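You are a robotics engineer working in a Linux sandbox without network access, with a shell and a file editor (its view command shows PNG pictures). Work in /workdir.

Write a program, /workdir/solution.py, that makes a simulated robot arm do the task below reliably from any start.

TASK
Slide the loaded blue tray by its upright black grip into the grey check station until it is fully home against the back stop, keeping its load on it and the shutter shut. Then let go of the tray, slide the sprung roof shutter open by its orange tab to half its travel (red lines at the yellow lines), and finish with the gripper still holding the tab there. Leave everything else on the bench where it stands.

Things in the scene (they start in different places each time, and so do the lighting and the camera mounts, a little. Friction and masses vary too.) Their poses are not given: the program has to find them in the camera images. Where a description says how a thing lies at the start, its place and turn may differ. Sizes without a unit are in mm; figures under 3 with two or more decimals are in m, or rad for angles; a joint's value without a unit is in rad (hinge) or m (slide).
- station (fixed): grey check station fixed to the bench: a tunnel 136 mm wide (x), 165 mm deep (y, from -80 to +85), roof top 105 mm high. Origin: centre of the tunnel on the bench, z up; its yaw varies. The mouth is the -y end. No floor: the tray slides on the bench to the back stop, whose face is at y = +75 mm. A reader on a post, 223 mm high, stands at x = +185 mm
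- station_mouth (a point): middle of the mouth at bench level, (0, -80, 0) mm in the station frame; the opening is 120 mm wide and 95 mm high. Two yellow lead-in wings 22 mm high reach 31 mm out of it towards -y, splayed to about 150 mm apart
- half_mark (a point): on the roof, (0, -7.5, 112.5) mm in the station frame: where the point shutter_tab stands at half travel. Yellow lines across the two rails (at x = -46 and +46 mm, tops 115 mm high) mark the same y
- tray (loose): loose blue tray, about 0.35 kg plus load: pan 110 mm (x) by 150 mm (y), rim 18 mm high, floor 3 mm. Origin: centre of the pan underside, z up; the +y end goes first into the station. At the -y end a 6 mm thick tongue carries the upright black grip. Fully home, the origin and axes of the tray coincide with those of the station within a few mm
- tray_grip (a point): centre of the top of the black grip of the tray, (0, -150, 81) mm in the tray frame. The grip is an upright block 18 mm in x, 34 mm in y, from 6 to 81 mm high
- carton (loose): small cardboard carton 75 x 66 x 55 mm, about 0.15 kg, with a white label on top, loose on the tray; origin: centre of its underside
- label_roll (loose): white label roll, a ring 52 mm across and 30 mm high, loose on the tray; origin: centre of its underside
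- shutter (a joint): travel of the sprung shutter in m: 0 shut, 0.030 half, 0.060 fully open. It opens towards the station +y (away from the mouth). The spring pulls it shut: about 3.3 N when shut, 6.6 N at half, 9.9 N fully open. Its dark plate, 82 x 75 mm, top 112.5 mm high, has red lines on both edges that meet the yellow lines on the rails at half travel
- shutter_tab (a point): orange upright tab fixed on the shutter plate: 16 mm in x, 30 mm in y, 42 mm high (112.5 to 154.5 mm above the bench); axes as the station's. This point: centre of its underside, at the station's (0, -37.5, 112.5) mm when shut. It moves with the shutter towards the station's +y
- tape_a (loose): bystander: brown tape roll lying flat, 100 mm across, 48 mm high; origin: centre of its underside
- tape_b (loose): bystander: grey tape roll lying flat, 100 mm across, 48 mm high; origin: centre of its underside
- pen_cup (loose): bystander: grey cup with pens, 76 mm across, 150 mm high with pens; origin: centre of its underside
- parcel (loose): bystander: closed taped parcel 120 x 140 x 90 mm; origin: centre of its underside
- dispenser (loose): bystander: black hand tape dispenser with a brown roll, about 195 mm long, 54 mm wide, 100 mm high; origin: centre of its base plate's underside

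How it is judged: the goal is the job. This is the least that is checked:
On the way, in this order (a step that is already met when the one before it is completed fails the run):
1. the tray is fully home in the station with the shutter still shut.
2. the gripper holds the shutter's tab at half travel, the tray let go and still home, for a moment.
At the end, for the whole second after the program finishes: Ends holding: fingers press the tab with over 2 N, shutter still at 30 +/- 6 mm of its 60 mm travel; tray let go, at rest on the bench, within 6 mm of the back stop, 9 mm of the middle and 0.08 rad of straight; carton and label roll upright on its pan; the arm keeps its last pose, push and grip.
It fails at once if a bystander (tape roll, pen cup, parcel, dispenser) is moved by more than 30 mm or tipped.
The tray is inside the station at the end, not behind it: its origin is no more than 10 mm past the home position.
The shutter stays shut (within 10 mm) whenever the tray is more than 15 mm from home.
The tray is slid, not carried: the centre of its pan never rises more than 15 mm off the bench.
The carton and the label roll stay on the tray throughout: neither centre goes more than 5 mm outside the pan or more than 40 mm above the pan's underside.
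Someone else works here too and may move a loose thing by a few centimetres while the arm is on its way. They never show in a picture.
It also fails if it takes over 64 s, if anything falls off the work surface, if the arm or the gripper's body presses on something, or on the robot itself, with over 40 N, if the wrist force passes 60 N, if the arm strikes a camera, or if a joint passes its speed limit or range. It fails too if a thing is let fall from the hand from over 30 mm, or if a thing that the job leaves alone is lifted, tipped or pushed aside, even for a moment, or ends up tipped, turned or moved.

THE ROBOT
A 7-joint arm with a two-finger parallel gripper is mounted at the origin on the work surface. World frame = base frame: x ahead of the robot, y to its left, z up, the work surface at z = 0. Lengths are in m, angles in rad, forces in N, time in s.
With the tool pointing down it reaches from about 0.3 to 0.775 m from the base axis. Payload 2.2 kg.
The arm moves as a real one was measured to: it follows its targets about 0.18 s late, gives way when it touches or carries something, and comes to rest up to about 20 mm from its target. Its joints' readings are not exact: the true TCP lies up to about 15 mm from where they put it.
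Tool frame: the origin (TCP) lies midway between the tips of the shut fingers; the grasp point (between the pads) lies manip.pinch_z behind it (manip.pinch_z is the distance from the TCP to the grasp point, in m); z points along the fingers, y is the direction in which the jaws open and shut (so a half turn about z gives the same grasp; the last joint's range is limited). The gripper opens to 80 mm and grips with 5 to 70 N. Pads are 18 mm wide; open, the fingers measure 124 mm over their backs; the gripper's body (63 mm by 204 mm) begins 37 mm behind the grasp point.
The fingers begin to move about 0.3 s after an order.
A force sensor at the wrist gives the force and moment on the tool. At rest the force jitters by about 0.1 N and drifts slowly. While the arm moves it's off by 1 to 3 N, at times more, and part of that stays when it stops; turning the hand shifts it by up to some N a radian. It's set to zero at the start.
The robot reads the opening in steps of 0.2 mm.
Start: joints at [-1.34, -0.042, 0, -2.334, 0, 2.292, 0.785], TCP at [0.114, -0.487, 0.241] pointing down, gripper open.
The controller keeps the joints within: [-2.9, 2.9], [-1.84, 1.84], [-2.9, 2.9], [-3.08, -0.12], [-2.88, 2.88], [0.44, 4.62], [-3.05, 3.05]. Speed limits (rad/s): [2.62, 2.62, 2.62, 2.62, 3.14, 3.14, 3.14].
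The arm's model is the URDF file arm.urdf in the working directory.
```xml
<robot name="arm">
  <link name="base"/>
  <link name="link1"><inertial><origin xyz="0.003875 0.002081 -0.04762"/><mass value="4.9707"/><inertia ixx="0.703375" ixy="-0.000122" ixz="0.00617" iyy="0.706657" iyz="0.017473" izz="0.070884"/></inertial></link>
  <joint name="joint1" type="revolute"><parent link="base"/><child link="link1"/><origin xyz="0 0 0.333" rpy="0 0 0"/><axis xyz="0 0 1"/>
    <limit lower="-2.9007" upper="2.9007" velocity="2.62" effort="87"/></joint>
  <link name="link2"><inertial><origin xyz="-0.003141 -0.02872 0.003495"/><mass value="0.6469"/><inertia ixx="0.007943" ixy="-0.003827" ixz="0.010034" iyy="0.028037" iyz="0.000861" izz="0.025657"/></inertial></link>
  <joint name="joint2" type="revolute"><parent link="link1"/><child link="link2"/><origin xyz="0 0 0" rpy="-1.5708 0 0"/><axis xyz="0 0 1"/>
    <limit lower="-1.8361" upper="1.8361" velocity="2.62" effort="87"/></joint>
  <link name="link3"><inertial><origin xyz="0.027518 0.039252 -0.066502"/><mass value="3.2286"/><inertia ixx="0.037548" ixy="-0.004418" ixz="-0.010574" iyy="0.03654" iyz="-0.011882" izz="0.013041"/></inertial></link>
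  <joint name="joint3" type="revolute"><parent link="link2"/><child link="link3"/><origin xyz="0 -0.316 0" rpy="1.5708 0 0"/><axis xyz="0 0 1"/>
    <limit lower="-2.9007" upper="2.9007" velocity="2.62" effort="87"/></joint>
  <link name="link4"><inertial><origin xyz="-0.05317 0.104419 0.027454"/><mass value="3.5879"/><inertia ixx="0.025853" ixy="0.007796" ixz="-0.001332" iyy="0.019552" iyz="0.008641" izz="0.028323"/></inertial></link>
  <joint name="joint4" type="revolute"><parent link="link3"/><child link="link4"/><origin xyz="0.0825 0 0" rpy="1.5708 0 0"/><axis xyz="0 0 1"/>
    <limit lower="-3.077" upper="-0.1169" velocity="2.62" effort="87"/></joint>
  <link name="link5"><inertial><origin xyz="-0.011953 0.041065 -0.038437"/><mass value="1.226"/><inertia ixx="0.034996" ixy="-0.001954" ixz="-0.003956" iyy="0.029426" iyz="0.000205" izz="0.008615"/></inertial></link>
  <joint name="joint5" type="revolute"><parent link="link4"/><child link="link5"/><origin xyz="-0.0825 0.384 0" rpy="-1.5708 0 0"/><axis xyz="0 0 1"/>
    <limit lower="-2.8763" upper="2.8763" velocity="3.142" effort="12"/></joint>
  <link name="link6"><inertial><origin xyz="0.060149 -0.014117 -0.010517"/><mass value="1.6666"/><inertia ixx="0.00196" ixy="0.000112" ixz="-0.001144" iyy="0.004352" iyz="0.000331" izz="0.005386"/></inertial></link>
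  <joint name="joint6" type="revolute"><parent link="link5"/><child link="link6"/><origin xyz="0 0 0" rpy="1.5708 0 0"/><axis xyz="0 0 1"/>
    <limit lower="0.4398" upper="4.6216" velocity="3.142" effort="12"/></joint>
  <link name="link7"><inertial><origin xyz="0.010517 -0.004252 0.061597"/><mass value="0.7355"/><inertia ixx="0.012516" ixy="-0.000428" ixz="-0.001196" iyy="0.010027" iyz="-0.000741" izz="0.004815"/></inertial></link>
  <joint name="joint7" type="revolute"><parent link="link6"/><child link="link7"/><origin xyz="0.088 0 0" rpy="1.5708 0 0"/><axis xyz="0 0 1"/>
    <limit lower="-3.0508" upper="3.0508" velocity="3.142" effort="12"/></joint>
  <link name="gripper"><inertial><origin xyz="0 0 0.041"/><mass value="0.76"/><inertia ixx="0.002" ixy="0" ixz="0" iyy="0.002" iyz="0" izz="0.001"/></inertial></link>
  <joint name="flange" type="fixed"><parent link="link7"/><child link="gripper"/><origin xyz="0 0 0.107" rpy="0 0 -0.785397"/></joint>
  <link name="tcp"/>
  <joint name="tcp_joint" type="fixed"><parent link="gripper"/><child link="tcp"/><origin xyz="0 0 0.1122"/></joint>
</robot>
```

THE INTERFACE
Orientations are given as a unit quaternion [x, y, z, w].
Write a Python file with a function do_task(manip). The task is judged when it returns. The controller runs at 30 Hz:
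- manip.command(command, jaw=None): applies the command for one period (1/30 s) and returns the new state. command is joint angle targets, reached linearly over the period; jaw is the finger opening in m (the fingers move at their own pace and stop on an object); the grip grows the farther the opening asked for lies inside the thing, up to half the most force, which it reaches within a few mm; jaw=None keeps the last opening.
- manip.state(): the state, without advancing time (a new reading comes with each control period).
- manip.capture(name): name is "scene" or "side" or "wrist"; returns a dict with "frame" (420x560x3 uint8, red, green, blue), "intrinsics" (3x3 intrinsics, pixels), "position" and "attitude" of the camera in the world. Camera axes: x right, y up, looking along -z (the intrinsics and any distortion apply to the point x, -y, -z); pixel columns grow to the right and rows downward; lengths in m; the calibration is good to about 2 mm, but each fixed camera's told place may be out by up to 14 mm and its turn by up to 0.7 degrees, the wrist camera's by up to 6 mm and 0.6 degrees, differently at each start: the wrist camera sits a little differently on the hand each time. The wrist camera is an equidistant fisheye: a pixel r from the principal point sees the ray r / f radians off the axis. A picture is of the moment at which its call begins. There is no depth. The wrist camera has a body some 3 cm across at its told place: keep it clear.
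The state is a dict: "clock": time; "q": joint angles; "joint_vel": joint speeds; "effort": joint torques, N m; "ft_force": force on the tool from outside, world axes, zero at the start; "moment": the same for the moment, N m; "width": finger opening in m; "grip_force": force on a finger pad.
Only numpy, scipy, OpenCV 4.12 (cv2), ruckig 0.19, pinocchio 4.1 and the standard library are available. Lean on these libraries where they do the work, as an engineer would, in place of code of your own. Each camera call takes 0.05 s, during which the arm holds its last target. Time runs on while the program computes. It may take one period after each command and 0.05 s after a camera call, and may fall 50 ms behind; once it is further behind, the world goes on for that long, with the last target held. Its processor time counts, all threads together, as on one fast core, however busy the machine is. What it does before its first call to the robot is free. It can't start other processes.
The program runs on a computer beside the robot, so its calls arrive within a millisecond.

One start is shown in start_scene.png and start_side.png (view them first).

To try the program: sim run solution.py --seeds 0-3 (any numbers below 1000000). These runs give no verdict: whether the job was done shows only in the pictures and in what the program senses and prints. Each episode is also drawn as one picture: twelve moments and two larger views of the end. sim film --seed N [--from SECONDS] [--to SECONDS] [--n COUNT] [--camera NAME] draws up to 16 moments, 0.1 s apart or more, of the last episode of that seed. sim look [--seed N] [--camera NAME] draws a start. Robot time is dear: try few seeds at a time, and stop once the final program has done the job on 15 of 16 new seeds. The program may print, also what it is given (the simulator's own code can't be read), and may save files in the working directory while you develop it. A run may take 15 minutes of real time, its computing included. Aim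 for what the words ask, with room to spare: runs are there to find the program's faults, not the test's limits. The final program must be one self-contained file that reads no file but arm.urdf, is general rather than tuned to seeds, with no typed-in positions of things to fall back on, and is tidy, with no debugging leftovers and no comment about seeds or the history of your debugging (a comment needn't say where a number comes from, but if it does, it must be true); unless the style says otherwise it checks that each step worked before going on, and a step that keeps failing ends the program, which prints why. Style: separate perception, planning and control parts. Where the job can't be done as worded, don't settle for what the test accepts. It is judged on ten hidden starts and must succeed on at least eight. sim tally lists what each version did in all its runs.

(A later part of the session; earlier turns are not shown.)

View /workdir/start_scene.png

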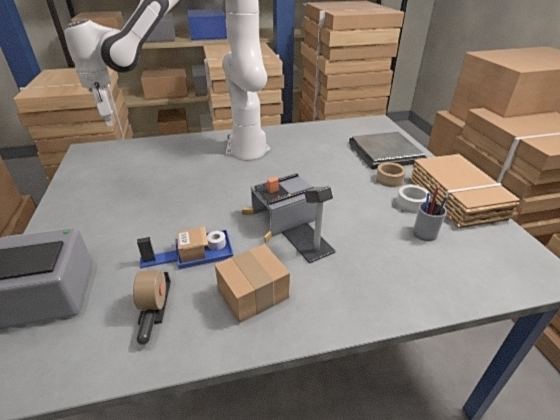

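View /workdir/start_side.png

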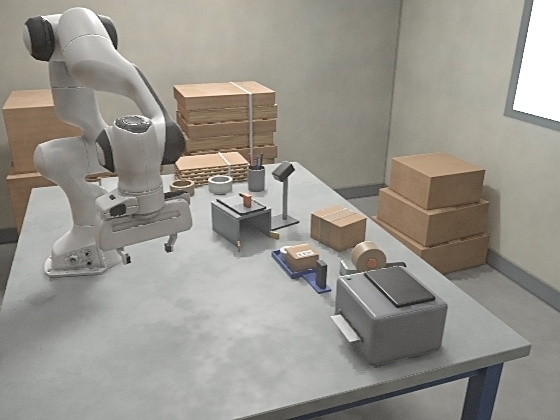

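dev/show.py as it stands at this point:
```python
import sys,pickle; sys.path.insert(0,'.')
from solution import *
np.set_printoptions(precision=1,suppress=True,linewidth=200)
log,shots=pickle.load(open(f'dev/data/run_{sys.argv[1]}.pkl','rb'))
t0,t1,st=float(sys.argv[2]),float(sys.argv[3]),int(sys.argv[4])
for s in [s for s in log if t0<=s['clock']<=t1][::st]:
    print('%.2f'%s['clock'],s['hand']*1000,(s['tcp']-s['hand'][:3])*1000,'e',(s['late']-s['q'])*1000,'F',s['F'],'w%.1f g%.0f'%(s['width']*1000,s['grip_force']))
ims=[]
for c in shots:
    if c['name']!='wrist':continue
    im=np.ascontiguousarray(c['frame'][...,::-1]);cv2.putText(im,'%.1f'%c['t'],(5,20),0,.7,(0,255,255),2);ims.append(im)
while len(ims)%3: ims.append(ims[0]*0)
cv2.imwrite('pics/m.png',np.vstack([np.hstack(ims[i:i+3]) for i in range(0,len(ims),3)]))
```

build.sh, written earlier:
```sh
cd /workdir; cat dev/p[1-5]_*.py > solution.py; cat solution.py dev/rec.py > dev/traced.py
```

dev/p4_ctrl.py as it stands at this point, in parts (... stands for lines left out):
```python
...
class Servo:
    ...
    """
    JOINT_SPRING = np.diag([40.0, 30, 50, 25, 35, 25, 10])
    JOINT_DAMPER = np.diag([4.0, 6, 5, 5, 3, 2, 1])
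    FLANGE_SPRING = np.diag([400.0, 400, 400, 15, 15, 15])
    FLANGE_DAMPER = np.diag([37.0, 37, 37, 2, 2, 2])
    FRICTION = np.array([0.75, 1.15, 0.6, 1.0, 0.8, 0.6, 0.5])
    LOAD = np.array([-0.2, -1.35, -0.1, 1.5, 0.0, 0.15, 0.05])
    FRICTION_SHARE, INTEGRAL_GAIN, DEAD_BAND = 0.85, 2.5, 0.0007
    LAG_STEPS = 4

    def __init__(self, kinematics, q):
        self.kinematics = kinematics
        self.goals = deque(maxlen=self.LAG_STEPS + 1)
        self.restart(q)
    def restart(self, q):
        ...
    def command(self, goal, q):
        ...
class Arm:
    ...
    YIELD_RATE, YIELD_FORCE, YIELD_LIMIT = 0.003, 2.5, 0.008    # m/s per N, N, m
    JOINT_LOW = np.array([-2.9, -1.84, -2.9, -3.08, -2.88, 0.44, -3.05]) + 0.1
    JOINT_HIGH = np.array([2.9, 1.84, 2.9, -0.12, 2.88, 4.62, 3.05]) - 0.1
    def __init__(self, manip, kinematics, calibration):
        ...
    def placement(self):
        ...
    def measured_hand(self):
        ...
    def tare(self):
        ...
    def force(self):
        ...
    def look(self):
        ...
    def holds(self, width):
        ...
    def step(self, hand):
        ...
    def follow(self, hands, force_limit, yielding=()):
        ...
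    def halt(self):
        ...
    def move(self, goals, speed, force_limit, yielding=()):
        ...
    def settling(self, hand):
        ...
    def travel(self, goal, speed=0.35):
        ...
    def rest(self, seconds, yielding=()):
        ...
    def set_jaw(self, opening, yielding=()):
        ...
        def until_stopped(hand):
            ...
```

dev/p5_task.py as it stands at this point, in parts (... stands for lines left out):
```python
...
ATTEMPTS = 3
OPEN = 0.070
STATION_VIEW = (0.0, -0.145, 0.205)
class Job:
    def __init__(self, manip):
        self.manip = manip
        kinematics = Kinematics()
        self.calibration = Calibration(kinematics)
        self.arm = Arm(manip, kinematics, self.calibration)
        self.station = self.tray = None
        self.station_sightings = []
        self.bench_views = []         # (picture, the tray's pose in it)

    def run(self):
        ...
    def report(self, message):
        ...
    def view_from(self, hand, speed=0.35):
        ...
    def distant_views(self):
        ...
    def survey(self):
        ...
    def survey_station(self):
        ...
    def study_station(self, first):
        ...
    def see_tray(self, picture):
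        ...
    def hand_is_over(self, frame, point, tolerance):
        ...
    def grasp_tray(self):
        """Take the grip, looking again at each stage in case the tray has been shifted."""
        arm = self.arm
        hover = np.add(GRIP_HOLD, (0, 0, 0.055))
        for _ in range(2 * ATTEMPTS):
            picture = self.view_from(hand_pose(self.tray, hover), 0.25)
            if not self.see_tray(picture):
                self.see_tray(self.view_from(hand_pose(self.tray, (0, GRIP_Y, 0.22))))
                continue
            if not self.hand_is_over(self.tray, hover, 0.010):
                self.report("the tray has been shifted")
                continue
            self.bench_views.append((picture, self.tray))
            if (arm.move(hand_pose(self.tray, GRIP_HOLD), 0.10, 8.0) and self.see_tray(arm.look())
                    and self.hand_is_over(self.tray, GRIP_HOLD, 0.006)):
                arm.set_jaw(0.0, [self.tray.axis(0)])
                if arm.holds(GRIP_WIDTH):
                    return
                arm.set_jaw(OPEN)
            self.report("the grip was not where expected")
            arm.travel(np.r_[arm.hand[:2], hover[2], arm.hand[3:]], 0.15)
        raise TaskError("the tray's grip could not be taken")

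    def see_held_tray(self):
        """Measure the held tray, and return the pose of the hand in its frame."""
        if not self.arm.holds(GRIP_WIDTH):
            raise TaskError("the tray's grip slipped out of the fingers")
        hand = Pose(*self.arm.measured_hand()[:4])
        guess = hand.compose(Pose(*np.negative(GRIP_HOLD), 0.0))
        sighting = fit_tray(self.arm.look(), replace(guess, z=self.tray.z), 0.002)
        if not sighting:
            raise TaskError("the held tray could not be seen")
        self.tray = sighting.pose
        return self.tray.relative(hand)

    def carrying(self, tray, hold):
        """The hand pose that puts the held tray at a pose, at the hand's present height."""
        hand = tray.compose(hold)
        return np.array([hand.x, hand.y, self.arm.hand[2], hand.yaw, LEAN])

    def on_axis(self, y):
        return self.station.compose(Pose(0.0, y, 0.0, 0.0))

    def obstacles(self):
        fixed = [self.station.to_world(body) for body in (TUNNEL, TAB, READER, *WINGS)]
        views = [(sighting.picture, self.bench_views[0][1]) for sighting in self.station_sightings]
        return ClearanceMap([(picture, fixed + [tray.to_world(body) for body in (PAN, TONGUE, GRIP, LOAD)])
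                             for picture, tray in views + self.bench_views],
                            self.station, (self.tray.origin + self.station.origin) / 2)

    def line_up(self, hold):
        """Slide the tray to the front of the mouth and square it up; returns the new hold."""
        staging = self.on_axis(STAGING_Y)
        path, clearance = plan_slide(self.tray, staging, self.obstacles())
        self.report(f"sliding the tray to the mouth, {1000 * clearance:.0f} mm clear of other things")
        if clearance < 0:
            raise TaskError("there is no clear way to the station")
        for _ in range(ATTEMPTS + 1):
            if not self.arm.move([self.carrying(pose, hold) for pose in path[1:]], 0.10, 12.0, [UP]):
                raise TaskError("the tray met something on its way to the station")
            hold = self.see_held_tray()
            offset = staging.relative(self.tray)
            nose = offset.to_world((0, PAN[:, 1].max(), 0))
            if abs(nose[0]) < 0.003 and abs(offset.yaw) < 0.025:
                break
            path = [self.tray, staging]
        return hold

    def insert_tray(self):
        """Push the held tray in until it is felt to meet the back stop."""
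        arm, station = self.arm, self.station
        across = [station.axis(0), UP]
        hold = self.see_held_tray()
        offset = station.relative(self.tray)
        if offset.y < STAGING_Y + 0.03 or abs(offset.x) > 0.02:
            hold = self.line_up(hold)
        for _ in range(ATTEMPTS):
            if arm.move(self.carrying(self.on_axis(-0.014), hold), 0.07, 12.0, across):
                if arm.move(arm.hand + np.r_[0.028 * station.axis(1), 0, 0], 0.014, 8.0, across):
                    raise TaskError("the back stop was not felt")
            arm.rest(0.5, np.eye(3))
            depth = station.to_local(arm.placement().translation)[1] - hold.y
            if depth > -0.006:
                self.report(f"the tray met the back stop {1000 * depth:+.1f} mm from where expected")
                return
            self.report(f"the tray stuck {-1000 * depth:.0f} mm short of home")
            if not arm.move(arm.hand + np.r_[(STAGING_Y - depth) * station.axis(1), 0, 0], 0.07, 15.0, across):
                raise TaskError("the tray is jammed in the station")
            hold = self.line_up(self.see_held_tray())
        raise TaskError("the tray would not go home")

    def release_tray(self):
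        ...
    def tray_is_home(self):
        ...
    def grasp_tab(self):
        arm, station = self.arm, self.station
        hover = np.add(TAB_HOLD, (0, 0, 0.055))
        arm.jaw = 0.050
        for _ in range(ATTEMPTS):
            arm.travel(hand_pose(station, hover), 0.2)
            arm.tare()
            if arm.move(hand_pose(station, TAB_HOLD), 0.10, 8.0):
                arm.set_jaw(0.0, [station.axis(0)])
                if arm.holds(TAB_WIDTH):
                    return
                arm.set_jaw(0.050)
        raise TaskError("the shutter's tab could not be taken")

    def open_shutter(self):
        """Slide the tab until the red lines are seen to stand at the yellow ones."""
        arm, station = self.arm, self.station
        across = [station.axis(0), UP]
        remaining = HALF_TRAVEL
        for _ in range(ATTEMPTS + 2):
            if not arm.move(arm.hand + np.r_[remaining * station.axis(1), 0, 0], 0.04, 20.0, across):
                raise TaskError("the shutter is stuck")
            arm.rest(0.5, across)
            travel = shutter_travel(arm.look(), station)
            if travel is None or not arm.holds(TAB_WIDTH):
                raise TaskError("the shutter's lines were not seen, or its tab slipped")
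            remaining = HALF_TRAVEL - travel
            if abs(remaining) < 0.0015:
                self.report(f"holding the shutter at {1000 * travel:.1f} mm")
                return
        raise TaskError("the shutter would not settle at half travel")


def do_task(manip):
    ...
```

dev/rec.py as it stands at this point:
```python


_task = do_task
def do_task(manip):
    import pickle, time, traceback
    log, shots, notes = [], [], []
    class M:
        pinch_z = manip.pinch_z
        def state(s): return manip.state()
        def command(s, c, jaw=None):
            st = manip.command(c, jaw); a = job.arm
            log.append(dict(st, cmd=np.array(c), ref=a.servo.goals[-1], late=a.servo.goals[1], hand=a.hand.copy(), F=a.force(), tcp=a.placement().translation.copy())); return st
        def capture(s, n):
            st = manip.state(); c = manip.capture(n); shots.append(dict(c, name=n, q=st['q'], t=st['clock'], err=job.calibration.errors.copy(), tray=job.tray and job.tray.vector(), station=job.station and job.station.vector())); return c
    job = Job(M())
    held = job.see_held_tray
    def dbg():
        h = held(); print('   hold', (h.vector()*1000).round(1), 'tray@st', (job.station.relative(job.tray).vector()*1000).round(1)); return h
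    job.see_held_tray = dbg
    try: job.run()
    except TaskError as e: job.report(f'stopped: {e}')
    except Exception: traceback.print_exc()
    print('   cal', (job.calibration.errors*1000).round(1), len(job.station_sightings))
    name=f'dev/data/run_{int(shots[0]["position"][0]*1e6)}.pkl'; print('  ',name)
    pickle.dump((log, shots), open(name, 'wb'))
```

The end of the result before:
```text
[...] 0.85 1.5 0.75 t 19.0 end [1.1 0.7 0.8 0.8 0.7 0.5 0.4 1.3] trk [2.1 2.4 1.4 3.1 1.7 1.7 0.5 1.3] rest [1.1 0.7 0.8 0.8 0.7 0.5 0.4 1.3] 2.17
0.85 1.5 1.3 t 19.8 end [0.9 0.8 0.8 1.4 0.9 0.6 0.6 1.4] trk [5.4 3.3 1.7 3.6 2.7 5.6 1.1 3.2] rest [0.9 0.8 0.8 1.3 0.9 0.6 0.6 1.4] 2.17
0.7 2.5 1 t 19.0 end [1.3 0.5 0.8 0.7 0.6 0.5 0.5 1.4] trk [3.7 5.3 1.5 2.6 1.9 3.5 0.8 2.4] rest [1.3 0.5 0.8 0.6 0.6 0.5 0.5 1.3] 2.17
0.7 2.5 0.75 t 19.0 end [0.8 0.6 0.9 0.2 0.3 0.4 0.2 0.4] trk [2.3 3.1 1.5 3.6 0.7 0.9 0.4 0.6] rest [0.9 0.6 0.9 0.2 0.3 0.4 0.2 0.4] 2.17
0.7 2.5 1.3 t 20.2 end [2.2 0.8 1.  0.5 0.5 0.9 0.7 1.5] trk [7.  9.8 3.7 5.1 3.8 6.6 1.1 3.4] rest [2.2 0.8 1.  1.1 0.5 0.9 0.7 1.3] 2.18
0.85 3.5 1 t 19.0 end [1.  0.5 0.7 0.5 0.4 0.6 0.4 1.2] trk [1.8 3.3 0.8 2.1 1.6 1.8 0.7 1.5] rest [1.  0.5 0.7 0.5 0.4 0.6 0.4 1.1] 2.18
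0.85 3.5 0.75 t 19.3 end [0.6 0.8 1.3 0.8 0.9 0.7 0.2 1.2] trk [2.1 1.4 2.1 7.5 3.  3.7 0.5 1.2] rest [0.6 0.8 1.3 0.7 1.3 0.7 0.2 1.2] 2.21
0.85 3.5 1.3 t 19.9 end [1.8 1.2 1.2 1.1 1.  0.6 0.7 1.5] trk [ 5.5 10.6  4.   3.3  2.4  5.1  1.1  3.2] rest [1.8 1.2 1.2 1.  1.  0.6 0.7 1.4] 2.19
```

```bash
cd /workdir; sed -i 's/= 0.85, 2.5, 0.0007/= 0.85, 2.0, 0.0007/' dev/p4_ctrl.py; sh dev/build.sh; sim run dev/traced.py --seeds 0;  python3 dev/show.py 1326947 11 64 6
```

View /workdir/pics/m.png

```text
seed 0: ran (33.93 s, 0.13 s of it while the program computed)
  peaks (forces smoothed over 0.04 s; joint_speed as a share of its limit): {'wrist_N': 11.12, 'joint_speed': 0.68}
  printed:
       hold [  -1.2 -148.8   61.3   -8.8] tray@st [  38.9 -274.8   -1.4  461. ]
     14.9 s: sliding the tray to the mouth, 26 mm clear of other things
       hold [  -1.3 -148.8   61.    -7. ] tray@st [  -0.5 -203.8   -1.3   -1.7]
     23.6 s: the tray met the back stop -1.8 mm from where expected
     26.4 s: the tray lies +0.3 mm across, -1.8 mm along and +0.001 rad from home
     32.6 s: holding the shutter at 29.1 mm
       cal [ 0.   5.1 -0.7 -5.1 20.2 -8.6  3.7 -0.6 -5.4  2.   5.1  1.8  2.4] 3
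       dev/data/run_1326947.pkl
seed 0 drawn, picture: /workdir/pics/film_3_0.png
1 run
11.00 [ 492.9 -141.1  219.3  158.3  260. ] [ 0.6 -1.7 -0. ] e [ 0.8 -5.3  1.4 -5.2  0.   1.3  0.2] F [ 0.1 -0.   0. ] w70.1 g0
11.20 [ 494.8 -146.4  209.5  156.9  260. ] [-0.9  4.   9.1] e [ 1.5  0.4 -1.5 -3.4  0.9  4.1 -2.2] F [-0.1  0.1  0.2] w70.1 g0
11.40 [ 499.8 -160.2  183.7  153.1  260. ] [-4.8 10.9 21.3] e [ 0.6  9.5 -2.1  5.4  4.9  2.1 -4.6] F [-0.5 -0.   0.7] w70.1 g0
11.60 [ 506.  -177.7  151.3  148.3  260. ] [-6.2 12.8 24. ] e [ 0.6 10.4 -2.1  8.8  4.8 -1.1 -3.3] F [-0.3 -0.1 -0.7] w70.1 g0
11.80 [ 510.9 -191.3  126.   144.6  260. ] [-4.1  9.  16.4] e [ 1.1  4.7 -2.1  5.2  2.8 -2.4 -1. ] F [ 0.3 -1.  -0. ] w70.1 g0
12.00 [ 512.7 -196.3  116.6  143.3  260. ] [-1.1  2.4  4. ] e [ 2.  -1.1 -2.1  0.7  1.6 -2.3  0.3] F [ 0.7 -0.8 -0.9] w70.1 g0
12.20 [ 512.8 -196.7  116.   143.2  260. ] [ 0.1 -0.3 -1.1] e [ 2.3 -2.9 -2.1 -1.3  1.3 -1.3  0.1] F [ 0.2 -0.2 -0.6] w70.1 g0
12.45 [ 512.8 -196.7  115.9  143.2  260. ] [ 0.4 -0.4 -0.7] e [ 2.3 -2.9 -2.1 -1.9  1.1 -1.2  0.1] F [-0.1  0.1 -0. ] w70.1 g0
12.65 [ 512.9 -196.6  112.4  143.2  260. ] [ 0.3 -0.4  2.5] e [ 2.5 -1.6 -2.1 -1.9  1.3  0.5 -0.5] F [0.1 0.  0.2] w70.1 g0
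12.85 [ 512.9 -196.4  101.5  143.4  260. ] [ 0.  -0.8  8.8] e [ 3.5  0.5 -2.2 -1.8  1.4  3.  -0.6] F [-0.3 -0.1  0.4] w70.1 g0
13.05 [ 513.1 -196.1   85.4  143.7  260. ] [-0.1 -0.6 11.8] e [ 3.   1.  -2.2 -0.5  1.1  1.8 -0.6] F [ 0.2 -0.7  0.3] w70.1 g0
13.25 [ 513.2 -195.8   70.2  143.9  260. ] [-0.1  0.   9.9] e [ 1.7  0.7 -2.2  0.6  0.8 -0.2 -0.8] F [ 0.1 -0.1  0.1] w70.1 g0
13.45 [ 513.3 -195.7   61.6  144.   260. ] [0.2 0.2 4.9] e [ 1.5  0.2 -2.2  0.3  0.7 -0.9 -0.7] F [ 0.4  0.  -0.3] w70.1 g0
13.65 [ 513.3 -195.6   59.8  144.1  260. ] [0.3 0.1 0.7] e [ 1.8 -0.1 -2.2 -0.   0.7 -0.9 -0.7] F [ 0.   0.1 -0.3] w70.1 g0
13.85 [ 513.3 -195.6   59.8  144.1  260. ] [0.3 0.1 0.1] e [ 1.8  0.  -2.2 -0.1  0.9 -0.8 -0.8] F [ 0.1 -0.1 -0. ] w70.1 g0
14.10 [ 513.3 -195.6   59.8  144.1  260. ] [0.3 0.1 0.1] e [ 1.8  0.  -2.2 -0.1  0.9 -0.8 -0.8] F [ 0.1 -0.1 -0. ] w70.1 g0
14.30 [ 513.3 -195.6   59.8  144.1  260. ] [0.3 0.1 0.1] e [ 1.8  0.  -2.2 -0.1  0.9 -0.8 -0.8] F [ 0.1 -0.2  0. ] w66.7 g0
14.50 [ 513.3 -195.6   59.8  144.1  260. ] [0.3 0.1 0.1] e [ 1.8  0.  -2.2 -0.1  0.9 -0.8 -0.8] F [ 0.1 -0.2 -0.1] w47.8 g0
14.70 [ 513.3 -195.6   59.8  144.1  260. ] [0.3 0.1 0.1] e [ 1.8  0.  -2.2 -0.1  0.9 -0.8 -0.8] F [ 0.1 -0.2  0. ] w27.6 g0
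14.90 [ 513.3 -195.6   59.8  144.1  260. ] [0.3 0.1 0.1] e [ 1.8 -0.  -2.2 -0.1  0.8 -0.8 -0.2] F [ 0.2 -0.2  0.2] w17.8 g35
15.15 [ 513.  -195.4   59.8  142.3  260. ] [ 0.6 -0.2  0.1] e [ 1.8 -0.1 -2.2 -0.3  0.9 -0.7 -0.1] F [-0.2 -0.5  0.1] w17.8 g35
15.35 [ 510.1 -192.7   59.8  125.5  260. ] [ 3.5 -2.8  0.1] e [ 2.9 -3.  -2.2 -5.4  2.3  1.5  4.2] F [ 0.3 -0.8  0.7] w17.8 g35
15.55 [ 503.  -186.5   59.8   86.2  260. ] [ 7.3 -7.3  0. ] e [  6.   -6.   -2.2 -10.6   3.1   3.2   5.8] F [ 0.7 -1.7  0.9] w17.8 g35
15.75 [ 493.  -177.6   59.8   31.4  260. ] [ 9.1 -9.3  0. ] e [  6.2  -5.9  -2.2 -10.2   2.    2.7   3.5] F [ 1.3 -2.3  0.6] w17.8 g35
15.95 [ 482.7 -167.9   59.8  -25.1  260. ] [ 8.7 -8.1 -0. ] e [ 3.6 -3.5 -2.1 -5.7  0.1  0.3  0.8] F [ 1.3 -1.6  0.2] w17.8 g35
16.15 [ 472.5 -157.8   59.8  -81.   260. ] [ 7.8 -7.  -0. ] e [ 1.9 -1.2 -2.2 -1.6 -1.2 -1.5  0. ] F [ 1.2 -1.9  0.5] w17.8 g35
16.35 [ 462.4 -147.4   59.8 -136.3  260. ] [ 7.  -6.9 -0. ] e [ 1.8 -0.1 -2.2  0.4 -1.9 -2.1  0.5] F [ 0.9 -1.9  0.2] w17.8 g35
16.55 [ 452.5 -136.7   59.8 -191.   260. ] [ 6.5 -7.2 -0.1] e [ 2.2  0.3 -2.2  1.1 -2.  -2.1  1.1] F [ 0.3 -1.5  0.3] w17.8 g35
16.75 [ 442.9 -125.8   59.8 -244.7  260. ] [ 6.1 -7.4 -0.1] e [ 2.2  0.5 -2.2  1.5 -2.  -2.   1.4] F [ 0.3 -1.2  0.2] w17.8 g35
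16.95 [ 435.1 -116.5   59.8 -288.4  260. ] [ 4.4 -5.7 -0.1] e [ 1.8  0.8 -2.2  2.  -2.3 -2.2  1.6] F [ 0.7 -1.5  0. ] w17.8 g35
17.15 [ 431.1 -111.5   59.8 -311.5  260. ] [ 1.6 -2.4 -0.1] e [ 1.1  1.4 -2.1  3.  -2.7 -2.7  1.5] F [ 0.5 -1.3  0.4] w17.8 g35
17.35 [ 430.2 -110.5   59.8 -316.5  260. ] [-0.5  0.1 -0.1] e [ 0.9  1.5 -2.2  3.2 -2.3 -2.7  1.4] F [ 0.2 -1.  -0.2] w17.8 g35
17.55 [ 430.2 -110.4   59.8 -316.5  260. ] [-0.7  0.5 -0.1] e [ 1.1  1.4 -2.2  2.9 -1.8 -2.4  1.3] F [ 0.4 -1.1 -0.3] w17.8 g35
17.80 [ 430.3 -110.    59.8 -316.5  260. ] [-0.9  0.  -0.1] e [ 1.1  1.4 -2.1  2.9 -1.7 -2.4  1.4] F [ 0.4 -1.2 -0.4] w17.8 g35
18.00 [ 431.6 -105.9   59.8 -316.5  260. ] [-2.1 -3.8 -0.1] e [ 2.5  1.4 -0.6  2.7  0.  -1.3  2.6] F [-0.2 -1.8  0. ] w17.8 g35
18.20 [ 434.7  -96.2   59.8 -316.4  260. ] [-3.7 -8.3 -0.1] e [ 3.7  1.8 -0.1  2.8  1.2  0.5  3.9] F [-0.7 -1.9 -1. ] w17.8 g35
18.40 [ 438.8  -83.2   59.8 -316.2  260. ] [-4.4 -9.2 -0. ] e [ 1.4  2.4 -0.1  3.9  0.7  0.1  2.4] F [-0.1 -1.5 -1.4] w17.8 g35
18.60 [ 443.1  -69.9   59.8 -316.1  260. ] [-4.6 -8.5 -0. ] e [-0.6  3.1 -0.1  5.2  0.3 -1.4  1. ] F [-0.7 -1.2 -1.1] w17.8 g35
18.80 [ 447.3  -56.5   59.8 -316.   260. ] [-4.5 -8.5 -0. ] e [-0.5  2.8 -0.1  4.7  0.3 -1.3  1. ] F [-0.4 -1.4 -1.2] w17.8 g35
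19.00 [ 451.5  -43.2   59.8 -315.8  260. ] [-4.  -8.7 -0. ] e [-0.3  1.8 -0.1  3.1  0.4 -0.9  1.2] F [-0.4 -1.  -1.7] w17.8 g35
19.20 [ 455.8  -29.8   59.8 -315.7  260. ] [-3.5 -8.7 -0. ] e [-0.4  1.  -0.1  1.7  0.5 -0.7  0.9] F [-0.7 -1.6 -1.2] w17.8 g35
19.40 [ 460.   -16.5   59.8 -315.6  260. ] [-3.1 -8.7  0. ] e [-0.4  0.5 -0.1  1.   0.5 -0.6  0.7] F [-0.8 -1.5 -1.7] w17.8 g35
19.60 [ 464.2   -3.1   59.8 -315.4  260. ] [-3.  -8.7  0. ] e [-0.5  0.4 -0.1  0.7  0.5 -0.7  0.6] F [-0.4 -1.4 -1.3] w17.8 g35
19.80 [ 468.5   10.2   59.8 -315.3  260. ] [-2.9 -8.7  0. ] e [-0.5  0.4 -0.1  0.6  0.5 -0.8  0.6] F [-0.5 -1.5 -1.3] w17.8 g35
20.00 [ 472.7   23.6   59.8 -315.2  260. ] [-2.9 -8.7  0. ] e [-0.5  0.4 -0.1  0.7  0.5 -0.9  0.6] F [-0.7 -1.7 -1.1] w17.8 g35
20.20 [ 476.9   36.9   59.8 -315.   260. ] [-3.  -8.7  0.1] e [-0.5  0.5 -0.1  0.7  0.5 -0.9  0.7] F [-0.1 -1.9 -1.2] w17.8 g35
20.40 [ 481.2   50.2   59.8 -314.9  260. ] [-3.  -8.7  0.1] e [-0.7  0.5 -0.1  0.8 -0.8 -1.1  1.3] F [-0.4 -1.5 -1. ] w17.8 g35
20.60 [ 484.9   62.1   59.8 -314.8  260. ] [-2.5 -7.2  0.1] e [-1.1  0.5 -0.1  0.8 -3.7 -1.3  2.6] F [-0.5 -1.4 -1. ] w17.8 g35
20.80 [ 487.1   68.9   59.8 -314.7  260. ] [-1.3 -3.3  0.1] e [-1.9  0.4 -0.1  0.6 -5.6 -1.7  2.8] F [-0.5 -1.  -1.4] w17.8 g35
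21.00 [ 487.6   70.6   59.8 -314.7  260. ] [-0.2  0.1  0.1] e [-2.   0.2 -0.1  0.4 -4.2 -1.6  1.6] F [-0.3 -1.2 -1.2] w17.8 g35
21.20 [ 487.7   70.7   59.8 -314.7  260. ] [-0.   0.6  0.1] e [-1.6  0.3 -0.1  0.5 -3.1 -1.6  1.4] F [-0.6 -1.1 -0.8] w17.8 g35
21.40 [ 487.8   71.1   59.8 -314.7  260. ] [-0.2  0.2  0.1] e [-1.6  0.3 -0.1  0.5 -2.3 -1.5  0.8] F [-0.5 -1.2 -0.8] w17.8 g35
21.60 [ 488.6   73.5   59.8 -314.7  260. ] [-0.7 -1.8  0.1] e [ 0.   0.7 -0.1  1.  -1.3 -1.2  1.8] F [-0.5 -1.3 -0.9] w17.8 g35
21.80 [ 489.4   76.2   59.8 -314.7  260. ] [-0.7 -2.1  0.1] e [ 0.4  0.7 -0.1  1.  -0.8 -0.7  1.8] F [-0.4 -1.2 -0.8] w17.8 g35
22.00 [ 490.3   78.8   59.8 -314.7  260. ] [-0.7 -1.9  0.1] e [ 0.   0.6 -0.1  0.6 -0.7 -0.6  1.2] F [-0.5 -1.2 -0.6] w17.8 g35
22.20 [ 491.1   81.5   59.8 -314.7  260. ] [-0.6 -1.8  0.1] e [-0.   0.5 -0.1  0.6 -0.7 -0.6  0.9] F [-0.5 -1.4 -0.8] w17.8 g35
22.40 [ 492.    84.2   59.8 -314.7  260. ] [-0.6 -1.9  0.1] e [ 0.1  0.5 -0.1  0.6 -0.7 -0.7  0.8] F [-0.3 -1.  -0.9] w17.8 g35
22.60 [ 492.8   86.9   59.8 -314.7  260. ] [-1.  -4.   0.1] e [ 2.8  2.1  1.7  3.3  0.8 -1.2  4.5] F [-0.9 -2.9 -0.3] w17.8 g35
22.80 [ 493.6   89.5   59.8 -314.7  260. ] [-1.5 -6.7  0.1] e [ 5.4  3.6  4.   5.6  2.3 -0.8  8.4] F [-1.4 -4.3  0. ] w17.8 g35
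23.00 [ 494.5   92.2   59.8 -314.7  260. ] [-1.9 -9.3  0.1] e [ 7.5  5.   6.7  7.8  4.1 -0.4 12.2] F [-2.  -6.3  0.5] w17.8 g35
23.20 [ 492.6   81.3   60.  -314.7  260. ] [0.2 1.4 0. ] e [-9.9  0.2  8.8  1.1  7.  -3.1 -6.5] F [-2.7 -6.9  0.9] w17.8 g35
23.40 [ 492.6   81.2   60.  -314.7  260. ] [ 0.   1.1 -0. ] e [-7.8 -0.3  4.6  0.2  6.9 -2.1 -6.3] F [ 0.6  0.9 -0.2] w17.8 g35
23.60 [ 492.6   81.2   60.  -314.7  260. ] [-0.   0.8 -0. ] e [-4.2 -0.2  2.3  0.2  6.9 -1.2 -5. ] F [ 0.4  1.4 -0.3] w17.8 g35
23.80 [ 492.6   81.2   60.  -314.7  260. ] [-0.   0.2 -0. ] e [-1.9 -0.1  1.3  0.2  6.9 -0.5 -3.1] F [ 0.   1.2 -0. ] w17.8 g35
24.00 [ 492.6   81.2   60.  -314.7  260. ] [-0.  -0.3 -0.1] e [ 0.4 -0.   1.   0.2  6.9  0.3 -2.7] F [ 0.2  0.5 -0.1] w24.0 g0
24.20 [ 492.6   81.2   60.  -314.7  260. ] [ 0.1 -2.5 -0.2] e [ 4.6 -0.   1.   0.2  6.9  1.7 -2.7] F [ 0.1 -0.1 -0. ] w43.4 g0
24.40 [ 492.6   81.2   60.  -314.7  260. ] [ 0.  -2.7 -0.2] e [ 4.9 -0.   1.   0.2  6.9  2.1 -2.7] F [ 0.1 -0.1  0.1] w63.4 g0
24.60 [ 492.6   81.2   60.  -314.7  260. ] [-0.  -2.5 -0.2] e [ 4.9 -0.   0.7  0.2  6.7  2.2 -2.7] F [ 0.1 -0.2  0.1] w69.8 g0
24.80 [ 492.6   81.2   60.2 -314.7  260. ] [-0.1 -2.  -0.5] e [ 4.9 -0.  -0.4  0.2  5.1  2.2 -2.7] F [-0.2 -0.1 -0. ] w70.1 g0
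25.00 [ 492.7   81.5   67.1 -314.4  260. ] [ 0.1 -1.6 -6.4] e [ 3.9 -2.2 -1.  -1.9 -2.4  1.   4.3] F [-0.2  0.1 -0.3] w70.1 g0
25.20 [ 493.    82.4   89.1 -313.3  260. ] [  2.3   0.4 -17.3] e [ -1.6  -7.8  -1.   -9.2 -28.3  -0.7  21.8] F [-0.  -0.4 -0.7] w70.1 g0
25.40 [ 493.4   83.9  124.6 -311.6  260. ] [  2.9   2.4 -25.5] e [ -5.1  -8.5  -1.   -9.7 -21.9  -2.6  13.5] F [-0.3 -0.4 -0.2] w70.1 g0
25.60 [ 493.8   85.5  162.7 -309.8  260. ] [  1.7   1.6 -25.1] e [-3.  -4.1 -1.  -5.1 -9.6 -1.4  3.9] F [ 0.7 -0.5 -0.5] w70.1 g0
25.80 [ 494.1   86.7  190.9 -308.4  260. ] [ -0.2   0.3 -17. ] e [-0.5  1.  -1.   1.2 -3.1 -0.2  0.5] F [-0.6  0.1  1.1] w70.1 g0
26.00 [ 494.3   87.2  203.4 -307.8  260. ] [-2.3 -0.1 -7. ] e [ 0.1  4.8 -1.   7.1 -1.3 -0.9  0.4] F [-0.1 -0.1  0.6] w70.1 g0
26.20 [ 494.3   87.3  205.  -307.8  260. ] [-2.4  0.1 -0.9] e [ 0.1  4.7 -1.   6.9 -1.3 -1.3  1.1] F [ 0.1 -0.2  0.3] w70.1 g0
26.40 [ 494.3   87.3  205.  -307.8  260. ] [-1.7  0.2 -0. ] e [ 0.1  4.4 -1.   5.4 -1.5 -1.5  1.3] F [ 0.1 -0.2 -0.2] w70.1 g0
26.65 [ 494.6   88.4  204.8 -307.7  260. ] [-1.4 -0.9  0.8] e [ 0.3  4.5 -1.   4.1 -1.4 -1.3  1.4] F [-0.1  0.2 -0. ] w70.1 g0
26.85 [ 498.1   99.2  202.5 -307.6  260. ] [-3.9 -9.6  2.9] e [ 3.1  5.7 -1.   3.7 -1.   2.3  3.3] F [-0.5 -0.5  0.1] w66.7 g0
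27.05 [ 505.9  123.8  197.5 -307.2  260. ] [ -6.6 -19.1   4.6] e [ 3.9  3.8 -1.   1.8  0.   4.1  3.2] F [-0.6 -0.9  0.4] w51.1 g0
27.25 [ 515.6  154.2  191.2 -306.7  260. ] [ -6.8 -21.1   4.4] e [ 2.6  0.7 -1.   0.2 -0.5  2.2  1.8] F [-0.2 -0.4  0.4] w49.9 g0
27.45 [ 523.4  178.5  186.2 -306.3  260. ] [ -4.6 -14.8   2.6] e [ 0.8 -1.9 -1.  -1.4 -0.8  0.4  0. ] F [-0.2  0.7 -0.4] w49.9 g0
27.65 [ 526.7  188.7  184.1 -306.1  260. ] [-1.3 -4.3  0.3] e [-0.6 -3.5 -1.  -2.6 -0.4 -0.1 -1.6] F [ 0.3  1.1 -0. ] w49.9 g0
27.85 [ 527.   189.8  183.9 -306.1  260. ] [ 0.3  1.1 -0.7] e [-1.  -3.4 -1.  -2.8 -0.5  0.  -1.4] F [0.  0.6 0.2] w49.9 g0
28.05 [ 527.   189.8  183.8 -306.1  260. ] [ 0.3  1.3 -0.6] e [-0.9 -3.3 -1.  -2.8 -0.5 -0.  -1.3] F [-0.   0.1 -0. ] w49.9 g0
28.25 [ 527.   189.8  181.3 -306.1  260. ] [0.3 1.3 1.8] e [-0.8 -2.5 -1.  -3.   0.3  0.9 -2.2] F [ 0.   0.1 -0. ] w49.9 g0
28.45 [ 527.   189.8  171.7 -306.1  260. ] [0.6 0.9 7.9] e [ 0.1 -0.9 -1.  -4.   7.1  3.7 -9.1] F [-0.   0.1  0.5] w49.9 g0
28.65 [ 527.   189.8  156.1 -306.1  260. ] [ 0.4  0.7 11.4] e [ 0.2 -0.3 -1.  -2.7  7.7  3.  -9.8] F [ 0.2 -0.  -0.2] w49.9 g0
28.85 [ 527.   189.8  140.7 -306.1  260. ] [ 0.2  0.6 10.1] e [ 0.2 -1.  -1.  -1.9  4.5  1.1 -5.7] F [-0.4 -0.4  0.1] w49.9 g0
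29.05 [ 527.   189.8  131.2 -306.1  260. ] [0.2 0.4 5.1] e [ 0.3 -1.3 -1.  -0.9  1.9 -0.5 -2.3] F [ 0.4  0.4 -0.1] w49.9 g0
29.25 [ 527.   189.8  128.9 -306.1  260. ] [-0.1  0.3  0.6] e [ 0.3 -0.8 -1.   0.   0.8 -1.1 -0.8] F [ 0.2 -0.2 -0.3] w49.9 g0
29.45 [ 527.   189.8  128.9 -306.1  260. ] [-0.1  0.3 -0.2] e [ 0.3 -0.4 -1.   0.2  1.  -0.8 -1. ] F [0.2 0.1 0. ] w49.9 g0
29.65 [ 527.   189.8  128.9 -306.1  260. ] [-0.1  0.3 -0.2] e [ 0.3 -0.4 -1.   0.2  1.  -0.8 -1. ] F [ 0.1  0.2 -0.1] w49.9 g0
29.85 [ 527.   189.8  128.9 -306.1  260. ] [-0.1  0.3 -0.2] e [ 0.3 -0.4 -1.   0.2  1.  -0.8 -1. ] F [ 0.1  0.2 -0. ] w46.6 g0
30.05 [ 527.   189.8  128.9 -306.1  260. ] [-0.1  0.3 -0.2] e [ 0.3 -0.4 -1.   0.2  0.9 -0.8 -1. ] F [ 0.2  0.2 -0.1] w27.6 g0
30.25 [ 526.1  190.   128.9 -306.1  260. ] [-0.5  1.2 -0.3] e [-1.2  0.8 -1.7  1.4 -0.7  1.6 -1. ] F [-7.1 -2.1  3. ] w15.8 g35
30.45 [ 526.1  190.3  128.9 -306.1  260. ] [-0.8  0.3 -0.2] e [-0.1  0.4 -1.   1.  -0.1  0.4 -0.7] F [-0.6  0.3  0.6] w15.8 g35
30.65 [ 527.1  193.5  128.9 -306.1  260. ] [-1.8 -2.9 -0.2] e [ 1.6  1.9 -1.   3.3 -1.   0.2  2. ] F [-0.7 -0.8  0.4] w15.8 g35
30.85 [ 529.3  200.5  128.9 -306.1  260. ] [-3.9 -9.4 -0.2] e [ 8.3  8.2 -1.  12.5 -4.6 -0.8 12.9] F [-2.3 -3.2  1.3] w15.8 g35
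31.05 [ 531.7  208.2  128.9 -306.1  260. ] [ -4.6 -11.6  -0.2] e [ 9.9 10.  -1.  15.  -3.5 -0.5 13.4] F [-2.7 -4.   1.3] w15.8 g35
31.25 [ 534.   215.2  128.9 -306.1  260. ] [-4.1 -9.7 -0.2] e [ 7.5  8.4 -1.  12.6 -1.3 -0.4  8.9] F [-2.9 -4.8  1.5] w15.8 g35
31.45 [ 535.   218.4  128.9 -306.1  260. ] [-2.8 -5.4 -0.2] e [ 5.6  6.7 -1.   9.9  0.1  0.5  5.4] F [-3.4 -5.4  1.6] w15.8 g35
31.65 [ 535.1  218.7  128.9 -306.1  260. ] [-2.  -2.6 -0.1] e [ 3.8  4.9 -1.   7.3  0.4  0.9  3.3] F [-3.8 -5.6  1.8] w15.8 g35
31.85 [ 535.1  218.7  128.9 -306.1  260. ] [-1.6 -1.5 -0.1] e [ 2.4  3.5 -1.   5.2  0.4  1.2  1.9] F [-3.8 -5.6  1.8] w15.8 g35
32.05 [ 535.1  218.7  128.9 -306.1  260. ] [-1.4 -0.7 -0.1] e [ 1.5  2.6 -1.   3.7  0.5  1.4  0.9] F [-4.1 -5.7  1.8] w15.8 g35
32.25 [ 535.1  218.7  128.9 -306.1  260. ] [-1.3 -0.3 -0.1] e [ 0.9  2.  -1.   2.8  0.5  1.6  0.4] F [-4.2 -5.8  1.9] w15.8 g35
32.45 [ 535.1  218.7  128.9 -306.1  260. ] [-1.2 -0.1 -0.1] e [ 0.6  1.7 -1.   2.4  0.5  1.6  0.1] F [-4.5 -5.7  1.8] w15.8 g35
```

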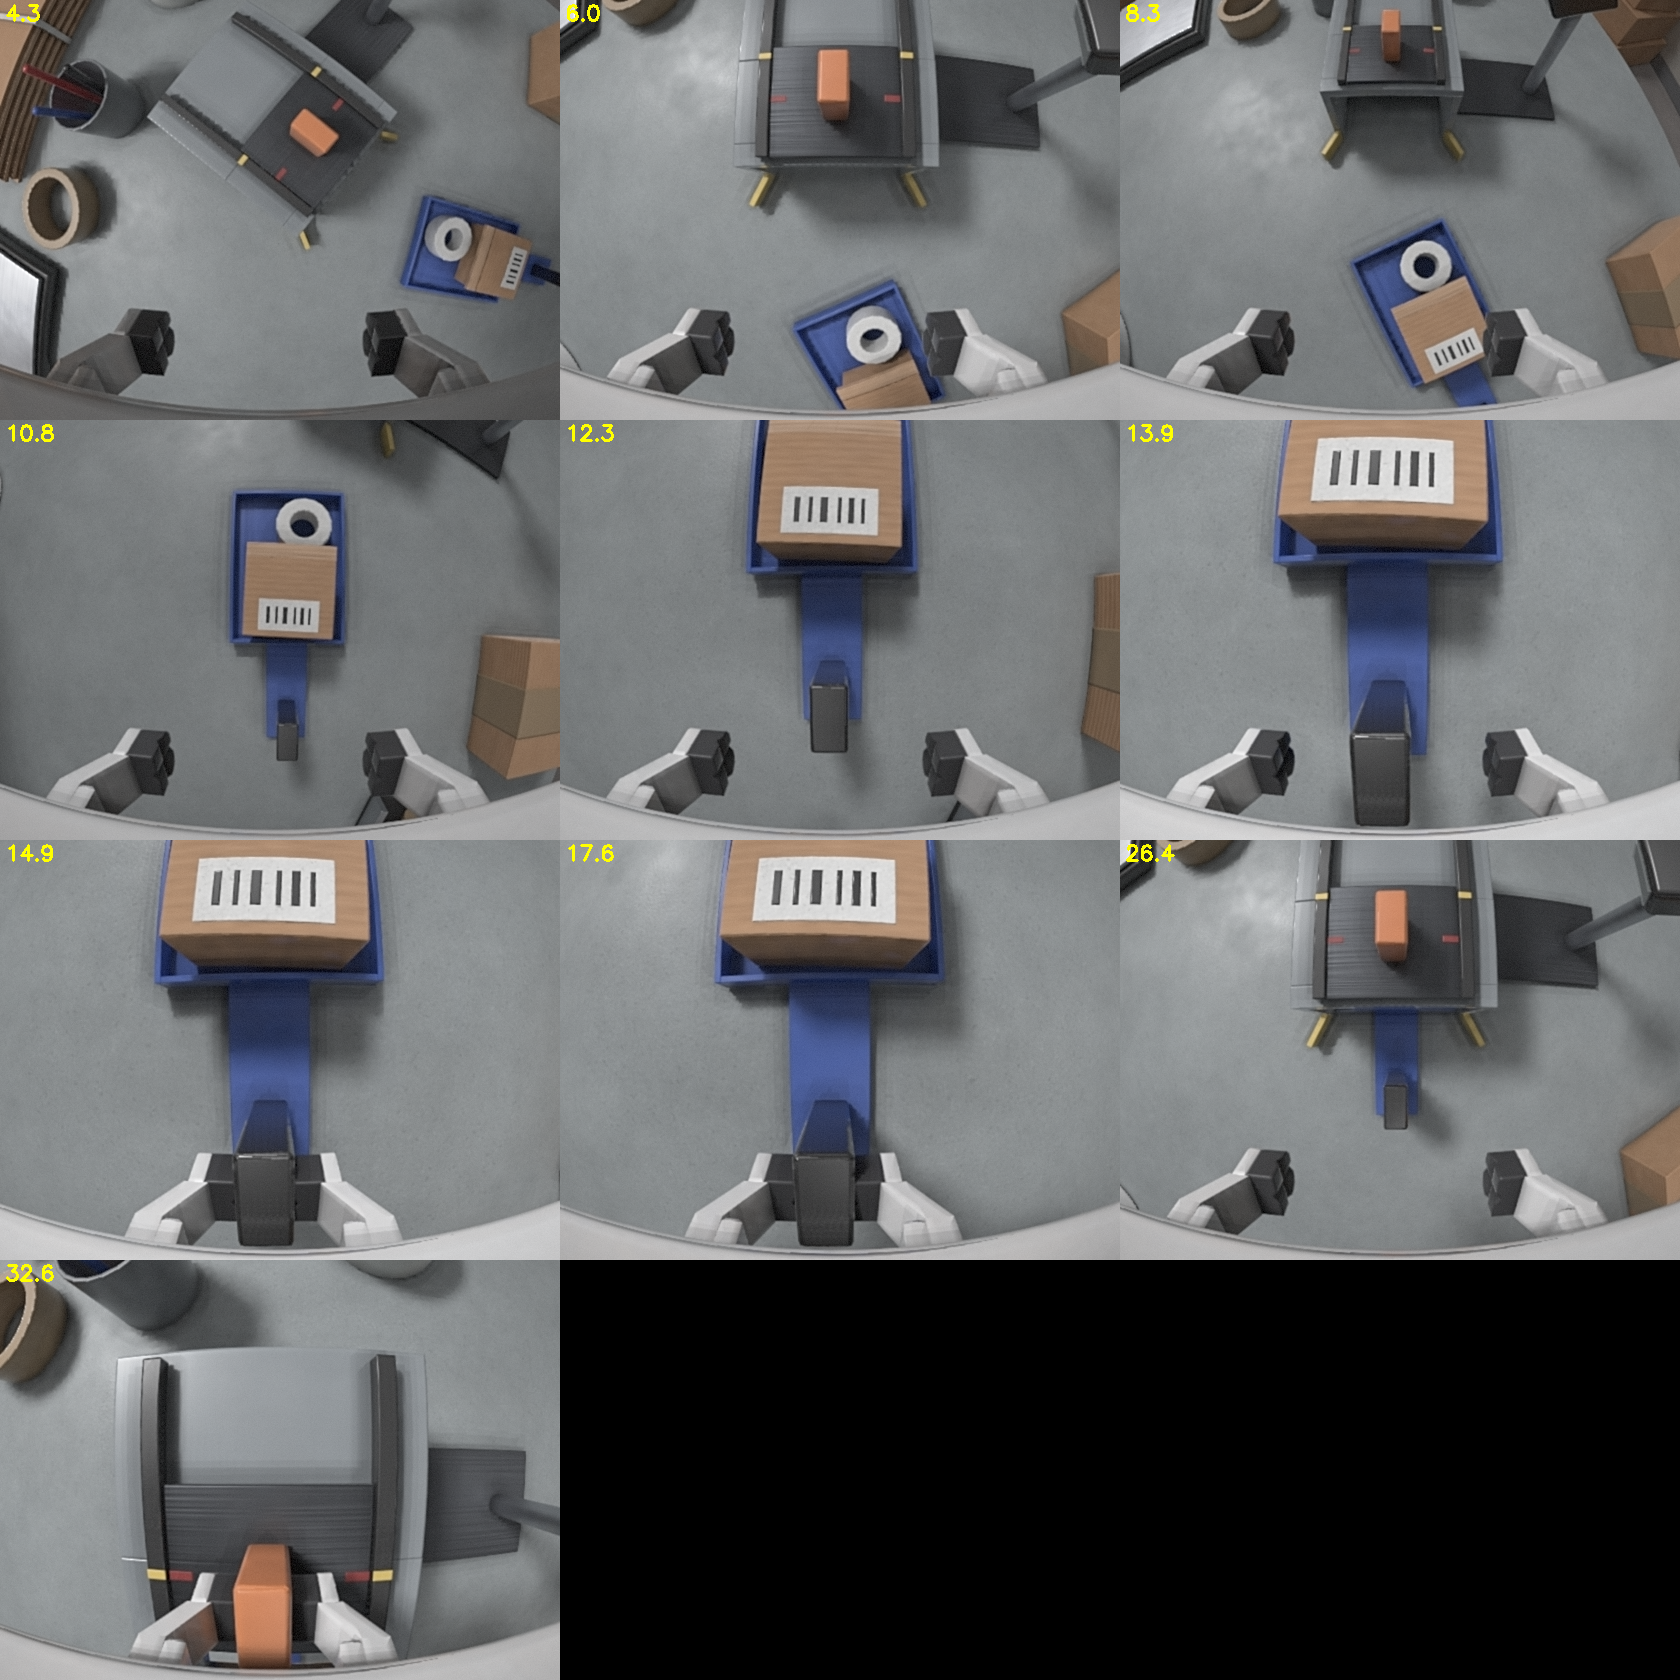

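```bash
cd /workdir; python3 - <<'E'
t=open('dev/p5_task.py').read()
t=t.replace('''            arm.rest(0.5, np.eye(3))
            depth = station.to_local(arm.placement().translation)[1] - hold.y
            if depth > -0.006:
''','''            depth = station.to_local(arm.placement().translation)[1] - self.hold.y
            if depth > -0.006:
                arm.move(self.ahead(0.002), 0.02, 15.0, across)   # lean on the stop until let go
''')
t=t.replace('''        self.station = self.tray = None
''','''        self.station = self.tray = None
        self.hold = None              # the pose of the hand in the frame of the held tray
''')
t=t.replace('''"""Measure the held tray, and return the pose of the hand in its frame."""''','''"""Measure the held tray, and how it sits in the hand."""''')
t=t.replace("        return self.tray.relative(hand)","        self.hold = self.tray.relative(hand)")
t=t.replace("def carrying(self, tray, hold)","def carrying(self, tray)").replace("tray.compose(hold)","tray.compose(self.hold)")
t=t.replace("def line_up(self, hold)","def line_up(self)").replace("; returns the new hold.",".").replace("self.carrying(pose, hold)","self.carrying(pose)").replace("hold = self.see_held_tray()","self.see_held_tray()").replace("        return hold\n","")
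t=t.replace("hold = self.line_up(hold)","self.line_up()").replace("(-0.014), hold)","(-0.014))").replace("            hold = self.line_up(self.see_held_tray())\n","            self.see_held_tray()\n            self.line_up()\n")
t=t.replace("arm.hand + np.r_[0.028 * station.axis(1), 0, 0]","self.ahead(0.040)").replace("arm.hand + np.r_[(STAGING_Y - depth) * station.axis(1), 0, 0]","self.ahead(STAGING_Y - depth)").replace("arm.hand + np.r_[remaining * station.axis(1), 0, 0]","self.ahead(remaining)")
t=t.replace('''    def obstacles(self)''','''    def ahead(self, distance):
        """The present hand pose, advanced along the station's axis."""
        return self.arm.hand + np.r_[distance * self.station.axis(1), 0, 0]

    def obstacles(self)''')
t=t.replace('''        hover = np.add(TAB_HOLD, (0, 0, 0.055))
''','''        target = np.add(TAB_HOLD, (self.hold.x, 0, 0))   # the held tray showed where the jaws meet
        hover = target + 0.055 * UP
''').replace("hand_pose(station, TAB_HOLD)","hand_pose(station, target)").replace("np.add(GRIP_HOLD, (0, 0, 0.055))","GRIP_HOLD + 0.055 * UP")
open('dev/p5_task.py','w').write(t)
r=open('dev/rec.py').read().replace("h = held();","held(); h = job.hold;")
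r=r.replace("    try: job.run()","""    ps = globals()['plan_slide']
    def ps2(a, b, o):
        r = ps(a, b, o); notes.append((o.distance, o.corner, [p.vector() for p in r[0]])); return r
    globals()['plan_slide'] = ps2
    try: job.run()""").replace("pickle.dump((log, shots)","shots[0]['notes']=notes; pickle.dump((log, shots)")
open('dev/rec.py','w').write(r)
E
sh dev/build.sh; sim run dev/traced.py --seeds 22,26,31,5
```

```text
seed 22: ran (2.85 s)
  peaks (forces smoothed over 0.04 s; joint_speed as a share of its limit): {'wrist_N': 2.16, 'joint_speed': 0.35}
  printed:
      1.6 s: stopped: the arm cannot reach the pose it needs
       cal [0. 0. 0. 0. 0. 0. 0. 0. 0. 0. 0. 0. 0.] 0
       dev/data/run_1335047.pkl
seed 26: ran (39.26 s, 0.11 s of it while the program computed)
  peaks (forces smoothed over 0.04 s; joint_speed as a share of its limit): {'wrist_N': 9.15, 'joint_speed': 0.64}
  printed:
       hold [ 1.000e-01 -1.484e+02  6.040e+01  2.800e+00] tray@st [-146.2 -303.7   -1.1 -317.7]
     16.1 s: sliding the tray to the mouth, 27 mm clear of other things
       hold [ 1.000e-01 -1.483e+02  6.060e+01  1.500e+00] tray@st [ 2.000e-01 -2.043e+02 -8.000e-01  1.000e+00]
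     26.4 s: the tray met the back stop +0.6 mm from where expected
     30.0 s: the tray lies +0.4 mm across, -1.1 mm along and -0.011 rad from home
     37.9 s: holding the shutter at 31.0 mm
       cal [  0.    0.1   4.5 -11.7  18.  -10.4  -1.1   1.   -5.1   2.2   5.8   2.5
       0.3] 3
       dev/data/run_1337413.pkl
seed 31: ran (36.33 s, 0.11 s of it while the program computed)
  peaks (forces smoothed over 0.04 s; joint_speed as a share of its limit): {'wrist_N': 9.99, 'joint_speed': 0.67}
  printed:
       hold [  -0.2 -148.5   62.1   -1.2] tray@st [  79.1 -458.3   -1.6 -325.9]
     13.6 s: sliding the tray to the mouth, 27 mm clear of other things
       hold [  -0.4 -148.8   61.8   -0.3] tray@st [-4.000e-01 -2.034e+02 -1.200e+00 -2.000e-01]
     24.2 s: the tray met the back stop -0.9 mm from where expected
     27.1 s: the tray lies +0.7 mm across, +0.4 mm along and -0.000 rad from home
     35.0 s: holding the shutter at 30.8 mm
       cal [ -0.   10.   -8.8  -1.   19.7 -13.5  -2.5  -2.9   2.2   1.    6.5  -4.9
      -1.9] 3
       dev/data/run_1333583.pkl
seed 5: ran (35.51 s, 0.16 s of it while the program computed)
  peaks (forces smoothed over 0.04 s; joint_speed as a share of its limit): {'wrist_N': 11.18, 'joint_speed': 0.65}
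  printed:
       hold [  -0.5 -148.8   61.9   -0.9] tray@st [-116.3 -288.6   -1.3  -82.9]
     14.4 s: sliding the tray to the mouth, 26 mm clear of other things
       hold [  -0.6 -149.    62.    -2. ] tray@st [ 2.000e-01 -2.038e+02 -6.000e-01  1.200e+00]
     24.0 s: the tray met the back stop +0.2 mm from where expected
     26.9 s: the tray lies -0.3 mm across, +0.2 mm along and -0.003 rad from home
     34.2 s: holding the shutter at 30.4 mm
       cal [ -0.   -2.    2.8  -6.6  20.5 -10.5   3.4  -0.2   2.5   2.7   0.5  -5.6
      -0.7] 3
       dev/data/run_1337096.pkl
seed 5 drawn, picture: /workdir/pics/film_7_5.png
seed 22 drawn, picture: /workdir/pics/film_7_22.png
seed 26 drawn, picture: /workdir/pics/film_7_26.png
seed 31 drawn, picture: /workdir/pics/film_7_31.png
4 run
```

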